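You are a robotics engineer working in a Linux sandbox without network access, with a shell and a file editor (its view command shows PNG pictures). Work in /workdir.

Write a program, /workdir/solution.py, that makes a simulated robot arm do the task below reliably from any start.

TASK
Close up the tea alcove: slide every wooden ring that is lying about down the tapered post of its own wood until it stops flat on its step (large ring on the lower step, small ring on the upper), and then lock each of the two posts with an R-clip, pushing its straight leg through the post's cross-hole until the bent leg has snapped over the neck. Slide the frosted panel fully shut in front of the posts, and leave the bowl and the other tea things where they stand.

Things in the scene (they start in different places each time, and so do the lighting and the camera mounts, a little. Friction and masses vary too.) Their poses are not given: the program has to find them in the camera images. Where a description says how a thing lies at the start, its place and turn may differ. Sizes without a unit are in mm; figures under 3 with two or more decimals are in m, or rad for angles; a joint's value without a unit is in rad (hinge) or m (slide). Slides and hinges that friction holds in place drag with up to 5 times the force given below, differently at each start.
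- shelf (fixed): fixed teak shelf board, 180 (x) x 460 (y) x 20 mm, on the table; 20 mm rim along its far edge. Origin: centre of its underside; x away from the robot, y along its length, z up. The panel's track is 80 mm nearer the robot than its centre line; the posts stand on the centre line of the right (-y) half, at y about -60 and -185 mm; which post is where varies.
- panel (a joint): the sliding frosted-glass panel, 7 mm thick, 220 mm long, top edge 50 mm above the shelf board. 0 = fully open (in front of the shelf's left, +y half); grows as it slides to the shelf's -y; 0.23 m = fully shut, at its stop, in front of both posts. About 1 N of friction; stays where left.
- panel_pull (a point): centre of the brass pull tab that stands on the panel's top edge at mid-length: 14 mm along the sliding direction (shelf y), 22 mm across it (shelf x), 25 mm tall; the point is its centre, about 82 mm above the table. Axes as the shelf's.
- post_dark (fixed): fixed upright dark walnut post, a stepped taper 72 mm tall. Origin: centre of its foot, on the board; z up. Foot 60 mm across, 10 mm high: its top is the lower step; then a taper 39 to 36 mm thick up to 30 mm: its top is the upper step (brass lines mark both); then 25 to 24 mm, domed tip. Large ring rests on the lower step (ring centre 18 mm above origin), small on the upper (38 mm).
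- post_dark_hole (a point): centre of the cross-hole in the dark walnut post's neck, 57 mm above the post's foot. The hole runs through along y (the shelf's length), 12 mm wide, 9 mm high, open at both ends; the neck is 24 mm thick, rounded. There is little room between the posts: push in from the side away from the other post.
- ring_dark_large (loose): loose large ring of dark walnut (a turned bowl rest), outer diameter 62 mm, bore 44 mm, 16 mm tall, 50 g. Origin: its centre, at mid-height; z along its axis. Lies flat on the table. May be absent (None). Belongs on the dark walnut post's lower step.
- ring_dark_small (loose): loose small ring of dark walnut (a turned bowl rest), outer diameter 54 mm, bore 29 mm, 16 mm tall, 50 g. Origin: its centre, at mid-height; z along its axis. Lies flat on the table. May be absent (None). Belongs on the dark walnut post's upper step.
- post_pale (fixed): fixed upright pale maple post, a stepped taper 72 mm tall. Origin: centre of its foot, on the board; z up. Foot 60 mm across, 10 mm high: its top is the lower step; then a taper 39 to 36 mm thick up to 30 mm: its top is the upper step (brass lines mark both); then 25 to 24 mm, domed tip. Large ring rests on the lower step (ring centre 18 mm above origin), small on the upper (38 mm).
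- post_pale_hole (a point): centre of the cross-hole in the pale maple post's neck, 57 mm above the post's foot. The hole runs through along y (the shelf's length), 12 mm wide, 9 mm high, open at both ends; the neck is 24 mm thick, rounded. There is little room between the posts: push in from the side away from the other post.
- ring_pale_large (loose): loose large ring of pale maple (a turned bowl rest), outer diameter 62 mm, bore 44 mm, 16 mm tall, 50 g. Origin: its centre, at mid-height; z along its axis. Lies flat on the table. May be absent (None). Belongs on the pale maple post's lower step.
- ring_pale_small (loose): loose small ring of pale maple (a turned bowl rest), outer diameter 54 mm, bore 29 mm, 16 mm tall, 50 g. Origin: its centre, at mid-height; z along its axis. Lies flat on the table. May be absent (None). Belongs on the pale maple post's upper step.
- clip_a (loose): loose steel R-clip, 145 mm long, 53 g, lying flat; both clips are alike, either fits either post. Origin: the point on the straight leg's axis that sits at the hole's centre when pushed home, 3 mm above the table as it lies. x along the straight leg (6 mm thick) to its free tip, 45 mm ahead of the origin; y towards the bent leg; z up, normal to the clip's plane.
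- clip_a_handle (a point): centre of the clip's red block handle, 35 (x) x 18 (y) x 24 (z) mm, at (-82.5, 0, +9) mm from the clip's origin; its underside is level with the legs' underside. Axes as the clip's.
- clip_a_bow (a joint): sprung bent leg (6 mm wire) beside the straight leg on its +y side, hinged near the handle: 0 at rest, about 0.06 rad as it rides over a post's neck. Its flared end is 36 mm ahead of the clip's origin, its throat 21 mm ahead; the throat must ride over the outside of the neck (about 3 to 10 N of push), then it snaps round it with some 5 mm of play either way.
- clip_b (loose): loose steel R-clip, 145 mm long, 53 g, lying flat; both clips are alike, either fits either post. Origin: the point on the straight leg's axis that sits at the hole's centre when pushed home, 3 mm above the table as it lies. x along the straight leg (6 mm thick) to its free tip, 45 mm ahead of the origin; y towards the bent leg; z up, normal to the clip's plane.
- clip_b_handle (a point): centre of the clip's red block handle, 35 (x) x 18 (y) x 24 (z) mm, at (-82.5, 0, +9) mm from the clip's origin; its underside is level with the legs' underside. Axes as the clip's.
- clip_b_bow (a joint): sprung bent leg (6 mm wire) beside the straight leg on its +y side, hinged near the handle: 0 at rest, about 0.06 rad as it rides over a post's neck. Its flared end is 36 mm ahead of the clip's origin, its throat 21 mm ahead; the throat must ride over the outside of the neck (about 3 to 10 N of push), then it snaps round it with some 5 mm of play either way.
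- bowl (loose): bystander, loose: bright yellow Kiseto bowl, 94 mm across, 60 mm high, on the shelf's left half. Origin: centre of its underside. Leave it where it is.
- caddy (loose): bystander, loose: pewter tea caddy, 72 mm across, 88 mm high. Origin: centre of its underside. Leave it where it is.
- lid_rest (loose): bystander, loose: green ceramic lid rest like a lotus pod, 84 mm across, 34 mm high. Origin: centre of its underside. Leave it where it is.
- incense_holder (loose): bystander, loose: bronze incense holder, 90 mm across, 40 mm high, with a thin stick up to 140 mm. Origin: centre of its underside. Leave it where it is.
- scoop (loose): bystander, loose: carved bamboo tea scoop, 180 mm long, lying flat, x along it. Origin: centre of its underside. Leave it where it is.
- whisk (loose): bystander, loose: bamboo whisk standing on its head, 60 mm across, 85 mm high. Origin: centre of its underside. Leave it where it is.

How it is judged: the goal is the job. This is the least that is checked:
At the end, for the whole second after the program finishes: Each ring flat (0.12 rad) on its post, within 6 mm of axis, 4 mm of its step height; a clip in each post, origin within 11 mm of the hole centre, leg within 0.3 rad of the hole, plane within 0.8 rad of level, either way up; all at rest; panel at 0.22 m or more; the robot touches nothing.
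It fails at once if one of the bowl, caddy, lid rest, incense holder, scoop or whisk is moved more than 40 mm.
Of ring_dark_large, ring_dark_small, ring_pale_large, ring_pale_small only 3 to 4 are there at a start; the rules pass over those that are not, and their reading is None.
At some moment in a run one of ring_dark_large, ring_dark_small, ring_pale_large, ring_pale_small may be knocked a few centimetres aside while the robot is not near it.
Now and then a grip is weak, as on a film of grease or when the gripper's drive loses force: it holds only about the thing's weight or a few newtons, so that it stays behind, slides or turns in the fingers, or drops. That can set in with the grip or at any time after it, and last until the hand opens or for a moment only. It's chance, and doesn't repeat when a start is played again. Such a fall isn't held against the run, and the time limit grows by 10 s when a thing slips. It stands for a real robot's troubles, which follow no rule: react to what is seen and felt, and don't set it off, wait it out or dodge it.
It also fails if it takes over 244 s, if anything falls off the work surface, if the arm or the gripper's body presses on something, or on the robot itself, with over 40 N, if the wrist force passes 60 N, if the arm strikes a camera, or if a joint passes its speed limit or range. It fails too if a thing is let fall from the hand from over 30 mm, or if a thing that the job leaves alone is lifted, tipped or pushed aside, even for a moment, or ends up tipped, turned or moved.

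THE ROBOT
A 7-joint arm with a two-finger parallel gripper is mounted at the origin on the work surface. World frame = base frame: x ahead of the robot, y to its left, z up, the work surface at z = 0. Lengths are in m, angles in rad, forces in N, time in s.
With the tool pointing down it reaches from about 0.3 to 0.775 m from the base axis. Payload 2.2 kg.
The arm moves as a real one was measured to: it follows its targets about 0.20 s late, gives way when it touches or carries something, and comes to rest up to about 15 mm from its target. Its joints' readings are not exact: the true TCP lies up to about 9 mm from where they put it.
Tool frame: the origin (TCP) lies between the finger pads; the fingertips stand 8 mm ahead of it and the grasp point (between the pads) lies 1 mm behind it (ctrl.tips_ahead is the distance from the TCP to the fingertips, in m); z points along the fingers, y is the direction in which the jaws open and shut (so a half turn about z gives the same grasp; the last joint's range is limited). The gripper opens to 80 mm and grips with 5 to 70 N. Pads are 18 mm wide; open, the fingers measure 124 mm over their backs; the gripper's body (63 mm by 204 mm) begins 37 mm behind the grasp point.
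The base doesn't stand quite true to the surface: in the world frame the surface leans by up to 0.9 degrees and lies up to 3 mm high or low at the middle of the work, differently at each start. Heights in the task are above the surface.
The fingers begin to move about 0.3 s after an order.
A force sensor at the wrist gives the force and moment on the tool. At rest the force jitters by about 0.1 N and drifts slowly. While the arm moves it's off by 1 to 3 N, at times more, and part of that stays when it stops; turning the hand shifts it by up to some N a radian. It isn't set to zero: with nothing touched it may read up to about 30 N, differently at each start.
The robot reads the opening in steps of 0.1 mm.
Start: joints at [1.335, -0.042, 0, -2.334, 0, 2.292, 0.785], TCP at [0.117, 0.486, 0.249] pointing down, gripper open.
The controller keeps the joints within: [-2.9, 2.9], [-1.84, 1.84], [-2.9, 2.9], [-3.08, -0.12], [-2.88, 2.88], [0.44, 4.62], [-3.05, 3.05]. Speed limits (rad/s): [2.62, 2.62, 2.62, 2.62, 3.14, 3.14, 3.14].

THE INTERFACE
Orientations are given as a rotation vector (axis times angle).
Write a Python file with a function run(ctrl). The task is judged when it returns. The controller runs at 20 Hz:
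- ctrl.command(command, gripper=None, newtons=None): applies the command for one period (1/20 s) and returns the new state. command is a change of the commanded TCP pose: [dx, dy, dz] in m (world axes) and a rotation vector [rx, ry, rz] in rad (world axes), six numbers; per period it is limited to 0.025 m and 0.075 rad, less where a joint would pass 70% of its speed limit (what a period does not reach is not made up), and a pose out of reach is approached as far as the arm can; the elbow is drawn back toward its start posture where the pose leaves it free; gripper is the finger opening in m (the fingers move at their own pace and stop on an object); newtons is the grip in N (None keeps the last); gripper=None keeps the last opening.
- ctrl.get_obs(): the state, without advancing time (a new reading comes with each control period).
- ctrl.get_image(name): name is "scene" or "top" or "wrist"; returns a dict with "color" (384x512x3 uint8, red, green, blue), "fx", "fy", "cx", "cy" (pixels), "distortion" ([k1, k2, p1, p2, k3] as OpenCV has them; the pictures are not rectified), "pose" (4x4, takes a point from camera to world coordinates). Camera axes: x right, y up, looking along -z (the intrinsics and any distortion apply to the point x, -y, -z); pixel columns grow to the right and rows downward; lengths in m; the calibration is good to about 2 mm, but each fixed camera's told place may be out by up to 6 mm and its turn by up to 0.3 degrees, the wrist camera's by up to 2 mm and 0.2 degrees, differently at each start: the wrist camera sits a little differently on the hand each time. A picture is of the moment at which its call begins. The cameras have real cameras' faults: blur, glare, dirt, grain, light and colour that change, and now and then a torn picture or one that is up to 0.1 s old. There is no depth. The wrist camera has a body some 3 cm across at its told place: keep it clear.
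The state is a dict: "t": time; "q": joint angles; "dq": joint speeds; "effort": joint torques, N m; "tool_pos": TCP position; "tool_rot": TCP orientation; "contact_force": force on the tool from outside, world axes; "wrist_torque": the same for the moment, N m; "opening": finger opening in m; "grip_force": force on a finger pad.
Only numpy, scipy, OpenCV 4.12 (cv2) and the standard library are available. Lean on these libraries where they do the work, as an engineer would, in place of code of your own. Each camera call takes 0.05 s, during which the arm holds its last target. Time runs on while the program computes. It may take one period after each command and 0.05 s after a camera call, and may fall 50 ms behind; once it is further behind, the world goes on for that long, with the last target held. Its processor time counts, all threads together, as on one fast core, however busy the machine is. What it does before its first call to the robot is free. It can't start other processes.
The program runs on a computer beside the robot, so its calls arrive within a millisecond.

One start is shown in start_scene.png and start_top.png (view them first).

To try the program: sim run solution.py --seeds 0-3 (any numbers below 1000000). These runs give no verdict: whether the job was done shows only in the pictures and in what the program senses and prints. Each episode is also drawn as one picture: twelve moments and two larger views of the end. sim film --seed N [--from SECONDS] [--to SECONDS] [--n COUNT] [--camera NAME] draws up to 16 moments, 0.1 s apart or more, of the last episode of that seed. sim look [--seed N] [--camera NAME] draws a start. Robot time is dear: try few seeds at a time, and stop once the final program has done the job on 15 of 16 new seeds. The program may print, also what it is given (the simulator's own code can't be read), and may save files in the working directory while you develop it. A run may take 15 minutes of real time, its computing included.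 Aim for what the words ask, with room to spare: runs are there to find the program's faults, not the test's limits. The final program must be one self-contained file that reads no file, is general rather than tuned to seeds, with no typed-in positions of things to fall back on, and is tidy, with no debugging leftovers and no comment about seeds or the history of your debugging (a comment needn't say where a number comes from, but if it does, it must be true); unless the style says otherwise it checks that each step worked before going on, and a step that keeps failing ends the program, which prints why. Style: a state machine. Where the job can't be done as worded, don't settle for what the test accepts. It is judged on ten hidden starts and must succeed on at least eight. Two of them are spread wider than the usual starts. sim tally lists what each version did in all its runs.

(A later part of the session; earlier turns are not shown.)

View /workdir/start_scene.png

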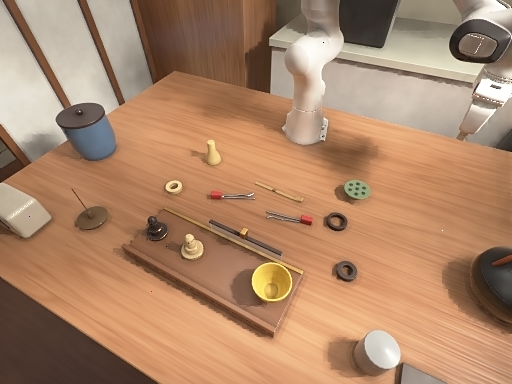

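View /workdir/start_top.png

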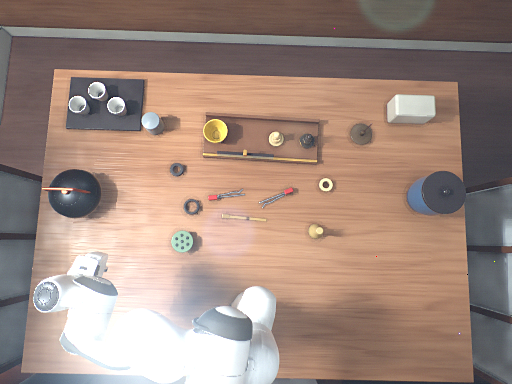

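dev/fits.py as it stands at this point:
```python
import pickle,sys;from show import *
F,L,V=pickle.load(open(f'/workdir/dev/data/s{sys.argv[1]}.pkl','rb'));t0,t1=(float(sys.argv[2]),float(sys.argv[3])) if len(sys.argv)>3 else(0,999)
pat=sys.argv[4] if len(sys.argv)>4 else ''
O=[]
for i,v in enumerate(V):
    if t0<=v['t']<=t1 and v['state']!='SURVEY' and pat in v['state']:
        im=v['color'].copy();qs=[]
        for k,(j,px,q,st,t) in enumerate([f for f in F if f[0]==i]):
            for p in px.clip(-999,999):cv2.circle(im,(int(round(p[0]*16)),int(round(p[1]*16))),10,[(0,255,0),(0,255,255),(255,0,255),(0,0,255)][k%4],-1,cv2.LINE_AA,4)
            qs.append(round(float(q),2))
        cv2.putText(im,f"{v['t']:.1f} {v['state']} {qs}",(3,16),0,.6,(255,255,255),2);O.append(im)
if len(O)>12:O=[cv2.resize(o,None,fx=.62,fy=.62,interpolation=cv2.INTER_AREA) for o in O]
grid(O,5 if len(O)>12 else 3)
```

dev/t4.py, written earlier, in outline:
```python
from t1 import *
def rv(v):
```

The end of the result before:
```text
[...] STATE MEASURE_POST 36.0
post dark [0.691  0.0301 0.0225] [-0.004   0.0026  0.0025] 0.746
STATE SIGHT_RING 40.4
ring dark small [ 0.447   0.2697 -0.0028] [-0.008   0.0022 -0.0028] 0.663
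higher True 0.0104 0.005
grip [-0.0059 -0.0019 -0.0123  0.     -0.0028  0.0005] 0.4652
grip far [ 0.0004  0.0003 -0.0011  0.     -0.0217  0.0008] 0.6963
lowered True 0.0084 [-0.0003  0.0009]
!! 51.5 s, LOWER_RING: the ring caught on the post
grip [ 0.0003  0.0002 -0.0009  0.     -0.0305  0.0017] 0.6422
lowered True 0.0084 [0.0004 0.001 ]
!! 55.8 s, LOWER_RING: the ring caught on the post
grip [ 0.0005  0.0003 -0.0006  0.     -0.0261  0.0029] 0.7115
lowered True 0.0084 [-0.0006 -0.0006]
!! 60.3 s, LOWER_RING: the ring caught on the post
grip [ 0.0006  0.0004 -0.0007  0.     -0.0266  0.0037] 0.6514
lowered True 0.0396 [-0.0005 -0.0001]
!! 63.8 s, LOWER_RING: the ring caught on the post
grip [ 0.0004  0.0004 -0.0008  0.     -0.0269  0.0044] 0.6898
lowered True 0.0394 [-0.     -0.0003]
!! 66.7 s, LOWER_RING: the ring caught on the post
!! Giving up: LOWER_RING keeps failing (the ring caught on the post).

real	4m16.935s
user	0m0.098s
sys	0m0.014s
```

```bash
cd /workdir/dev; python3 fits.py 0 0 50; cp ../m.png ../m2.png;python3 fits.py 20 0 72; cp ../m.png ../m3.png; python3 fits.py 5 36 52
```

View /workdir/m2.png

View /workdir/m3.png

View /workdir/m.png

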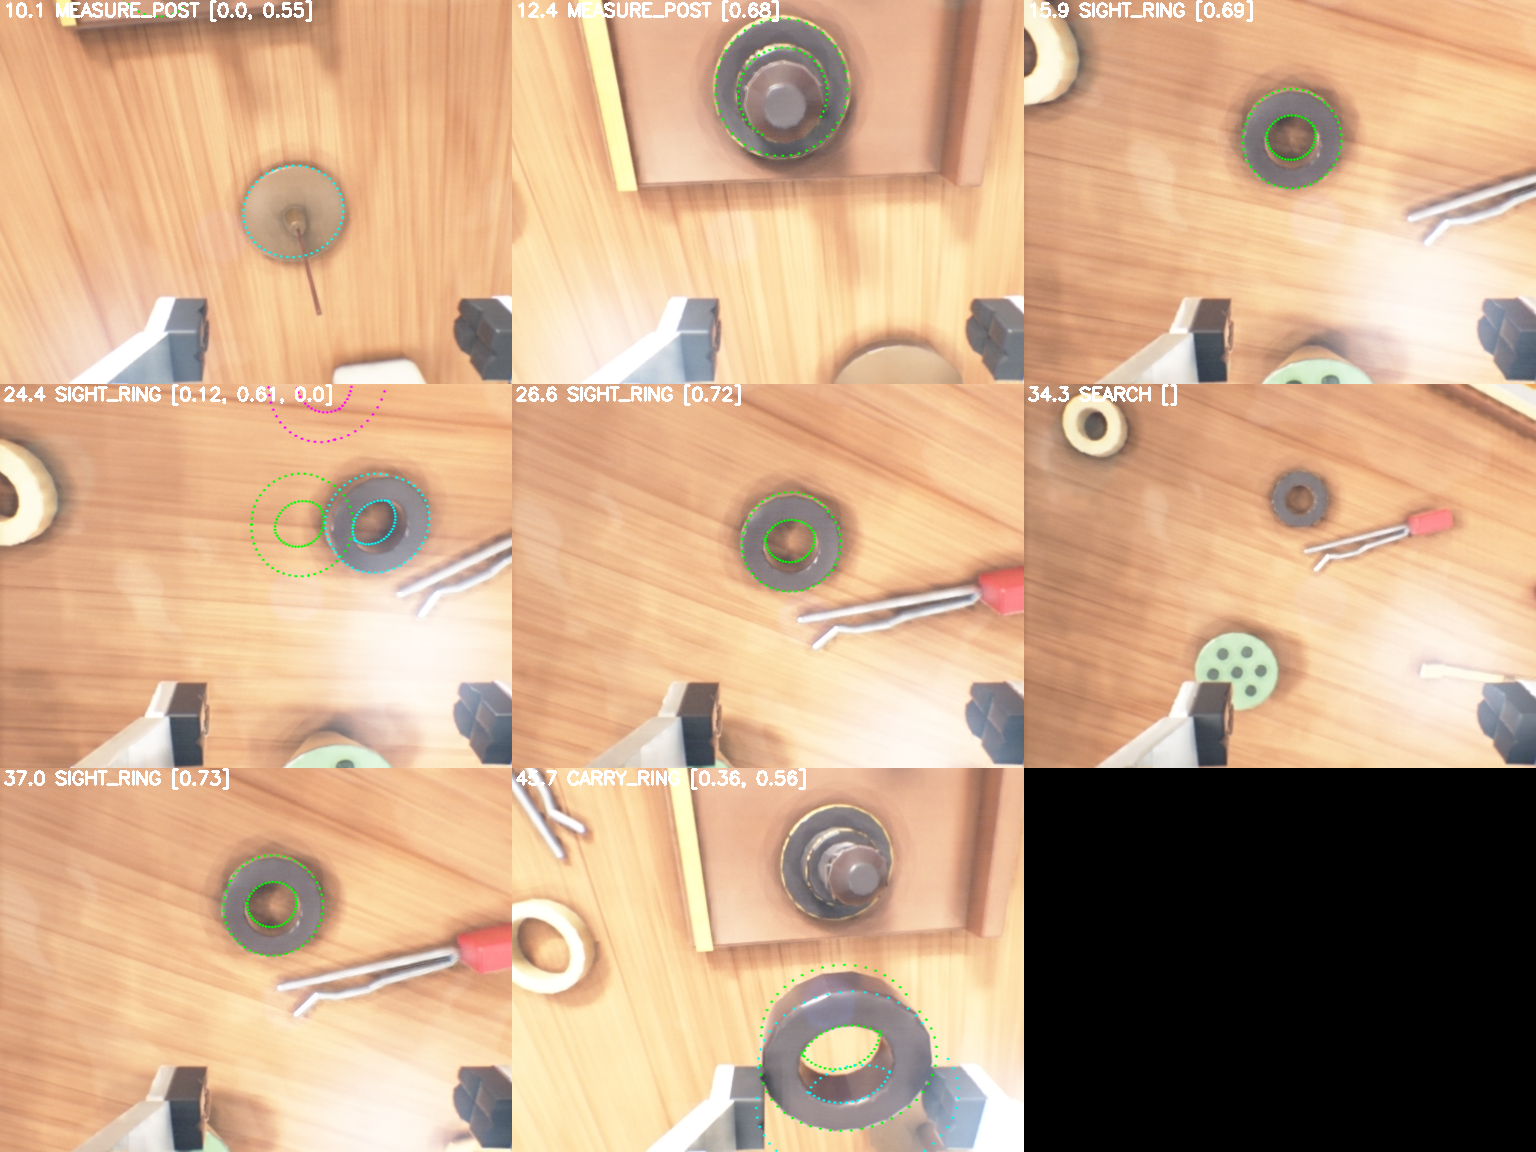

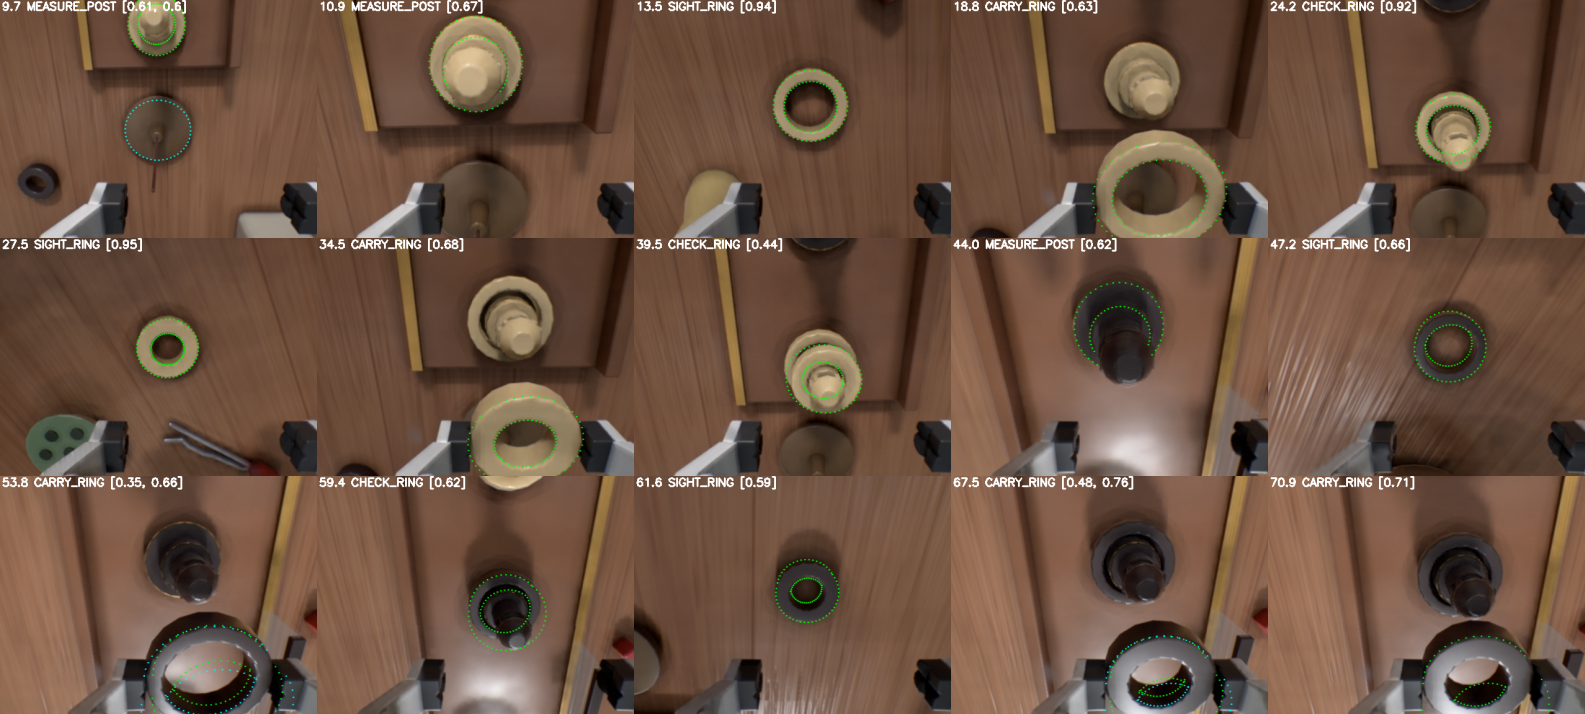

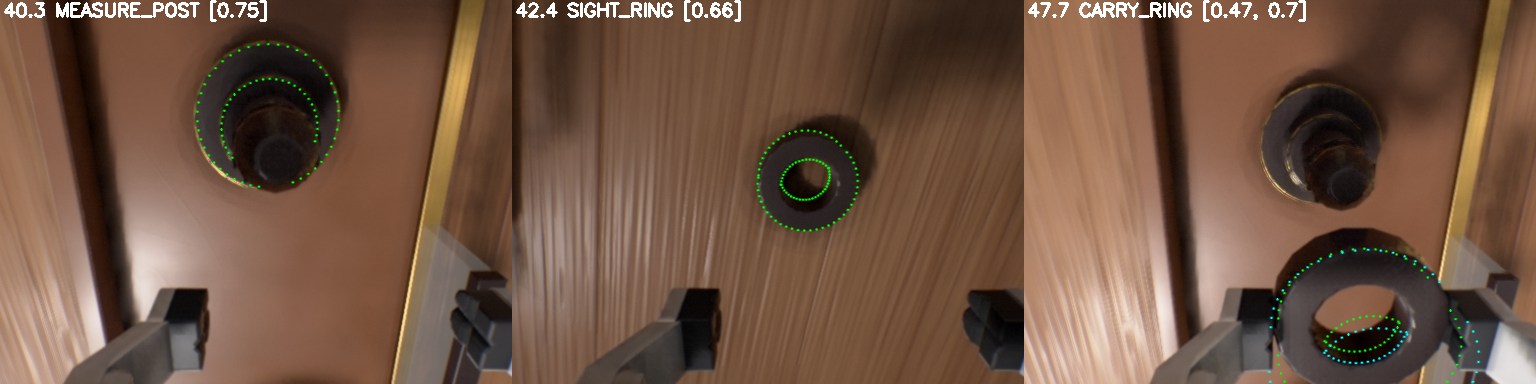

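```bash
cd /workdir/dev; cat > t6.py <<'E'
from t4 import *
O=[]
def shp(wood,size,both):
    b,o=RING_RADII[size];F=[.016]+[0.]*both
    return Turned(wood,[(o,z,1) for z in F]+[(b,z,-1) for z in F],[ring_solid(size)])
for s,t,wood,size in [(0,45.7,'dark','small'),(5,47.7,'dark','small'),(20,53.8,'dark','large'),(20,67.5,'dark','small'),(1,39,'dark','large'),(1,66.7,'dark','small'),(8,18,'dark','large'),(20,18.8,'pale','large'),(20,34.5,'pale','small'),(5,18,'pale','large'),(5,30,'pale','small'),(8,35.5,'pale','large')]:
    Vs=pickle.load(open(f'data/s{s}.pkl','rb'))[2];v=rv(min([v for v in Vs if v['state']=='CARRY_RING'],key=lambda v:abs(v['t']-t)));v.valid[5:-5,5:-5]=1
    for k in(-1,1):v.hide(finger_points(2*RING_RADII[size][1]-.002,k))
    for both in(0,1):
        sh=shp(wood,size,both);P=around(pose_of([0,0,-.0135]),x=spread(.02,.001),y=spread(.003,.001),z=spread(.006,.002));b=best_pose(v,sh,P)
        f,q=fit(v,sh,b,[.004,.002,.003,0,.03,.005]);print(s,wood,size,both,f,round(q,2))
        if both==0:O.append(overlay(v,sh,f,1,150))
grid(O,4)
E
python3 t6.py; grep -E "^room|^grasped" data/s{0,5,20}.txt
```

View /workdir/m.png

```text
0 dark small 0 [ 0.0086  0.0004 -0.021   0.     -0.0357 -0.0003] 0.68
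0 dark small 1 [ 0.0094  0.0008 -0.0199  0.     -0.043   0.0011] 0.45
5 dark small 0 [-0.      0.     -0.0179  0.      0.005   0.0006] 0.84
5 dark small 1 [-0.0001  0.     -0.018   0.      0.0058  0.0007] 0.59
20 dark large 0 [-0.0003  0.0001 -0.0165  0.     -0.0229  0.0027] 0.88
20 dark large 1 [-0.0005 -0.0001 -0.0168  0.     -0.021   0.0025] 0.56
20 dark small 0 [-0.0011  0.     -0.016   0.     -0.0255  0.0024] 0.91
20 dark small 1 [-0.0017 -0.     -0.0165  0.     -0.0185  0.0021] 0.6
1 dark large 0 [-0.0005  0.0018 -0.0142  0.     -0.0279 -0.0002] 0.8
1 dark large 1 [-0.0017  0.0019 -0.0118  0.      0.0134  0.0005] 0.7
1 dark small 0 [-0.0009  0.0018 -0.0147  0.      0.0155 -0.0003] 0.77
1 dark small 1 [-0.0016  0.0016 -0.0153  0.      0.0208 -0.0007] 0.59
8 dark large 0 [-0.0001  0.0012 -0.0158  0.      0.0105 -0.0023] 0.88
8 dark large 1 [-0.      0.0012 -0.0158  0.      0.0094 -0.0025] 0.67
20 pale large 0 [ 0.0035  0.0007 -0.0153  0.      0.0028 -0.0022] 0.76
20 pale large 1 [ 0.0018  0.0001 -0.0162  0.      0.0383 -0.0009] 0.67
20 pale small 0 [ 0.0001  0.0006 -0.0151  0.     -0.0192 -0.0022] 0.72
20 pale small 1 [-0.0022  0.     -0.0164  0.      0.025  -0.0016] 0.65
5 pale large 0 [ 0.0035 -0.0001 -0.0171  0.      0.0039 -0.0024] 0.73
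5 pale large 1 [ 0.0019 -0.0004 -0.0176  0.      0.0474 -0.0019] 0.63
5 pale small 0 [ 0.0036 -0.0002 -0.0158  0.      0.0072 -0.0007] 0.75
5 pale small 1 [ 0.002  -0.0006 -0.0169  0.      0.036  -0.0006] 0.66
8 pale large 0 [-0.0012  0.0012 -0.0143  0.     -0.0059  0.0015] 0.77
8 pale large 1 [-0.0013  0.0012 -0.0143  0.     -0.0024  0.0015] 0.34
data/s0.txt:room 0.026 0.3
data/s0.txt:room 0.0289 0.1
data/s0.txt:room 0.03 0.1
data/s0.txt:room 0.0215 0.4
data/s0.txt:room 0.021 0.4
data/s0.txt:grasped 0.0527 [ 0.0052  0.0016 -0.0196 -0.3962 -0.0133 -0.0197]
data/s0.txt:room 0.026 0.4
data/s0.txt:room 0.0235 0.4
data/s0.txt:grasped 0.0518 [ 0.0062  0.0015 -0.0209 -0.3965  0.0017 -0.0017]
data/s5.txt:room 0.026 2.6
data/s5.txt:room 0.0296 2.6
data/s5.txt:grasped 0.0603 [ 0.0006  0.0006 -0.0125 -2.5999  0.0016 -0.0003]
data/s5.txt:room 0.026 1.5
data/s5.txt:room 0.025 2.0
data/s5.txt:grasped 0.0529 [ 0.0004 -0.0001 -0.0122 -2.0002 -0.0001  0.0014]
data/s5.txt:room 0.05 -1.4
data/s5.txt:room 0.0455 -1.4
data/s5.txt:grasped 0.0536 [-0.0004 -0.0007 -0.0124  1.4007  0.0009  0.0018]
data/s20.txt:room 0.027 1.4
data/s20.txt:room 0.0275 1.4
data/s20.txt:grasped 0.0617 [ 0.0002  0.0006 -0.0125 -1.3991 -0.001   0.0009]
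data/s20.txt:room 0.03 1.1
data/s20.txt:room 0.0305 1.1
data/s20.txt:grasped 0.0537 [-0.0008  0.     -0.0124 -1.1003 -0.0004 -0.0003]
data/s20.txt:room 0.0245 -1.1
data/s20.txt:room 0.029 -1.1
data/s20.txt:grasped 0.0612 [ 0.0001 -0.0008 -0.0125  1.1    -0.0005 -0.0021]
data/s20.txt:room 0.0275 -1.5
data/s20.txt:room 0.0355 -1.5
data/s20.txt:grasped 0.0527 [-0.0008 -0.0007 -0.0125  1.5008  0.0001  0.0001]
```

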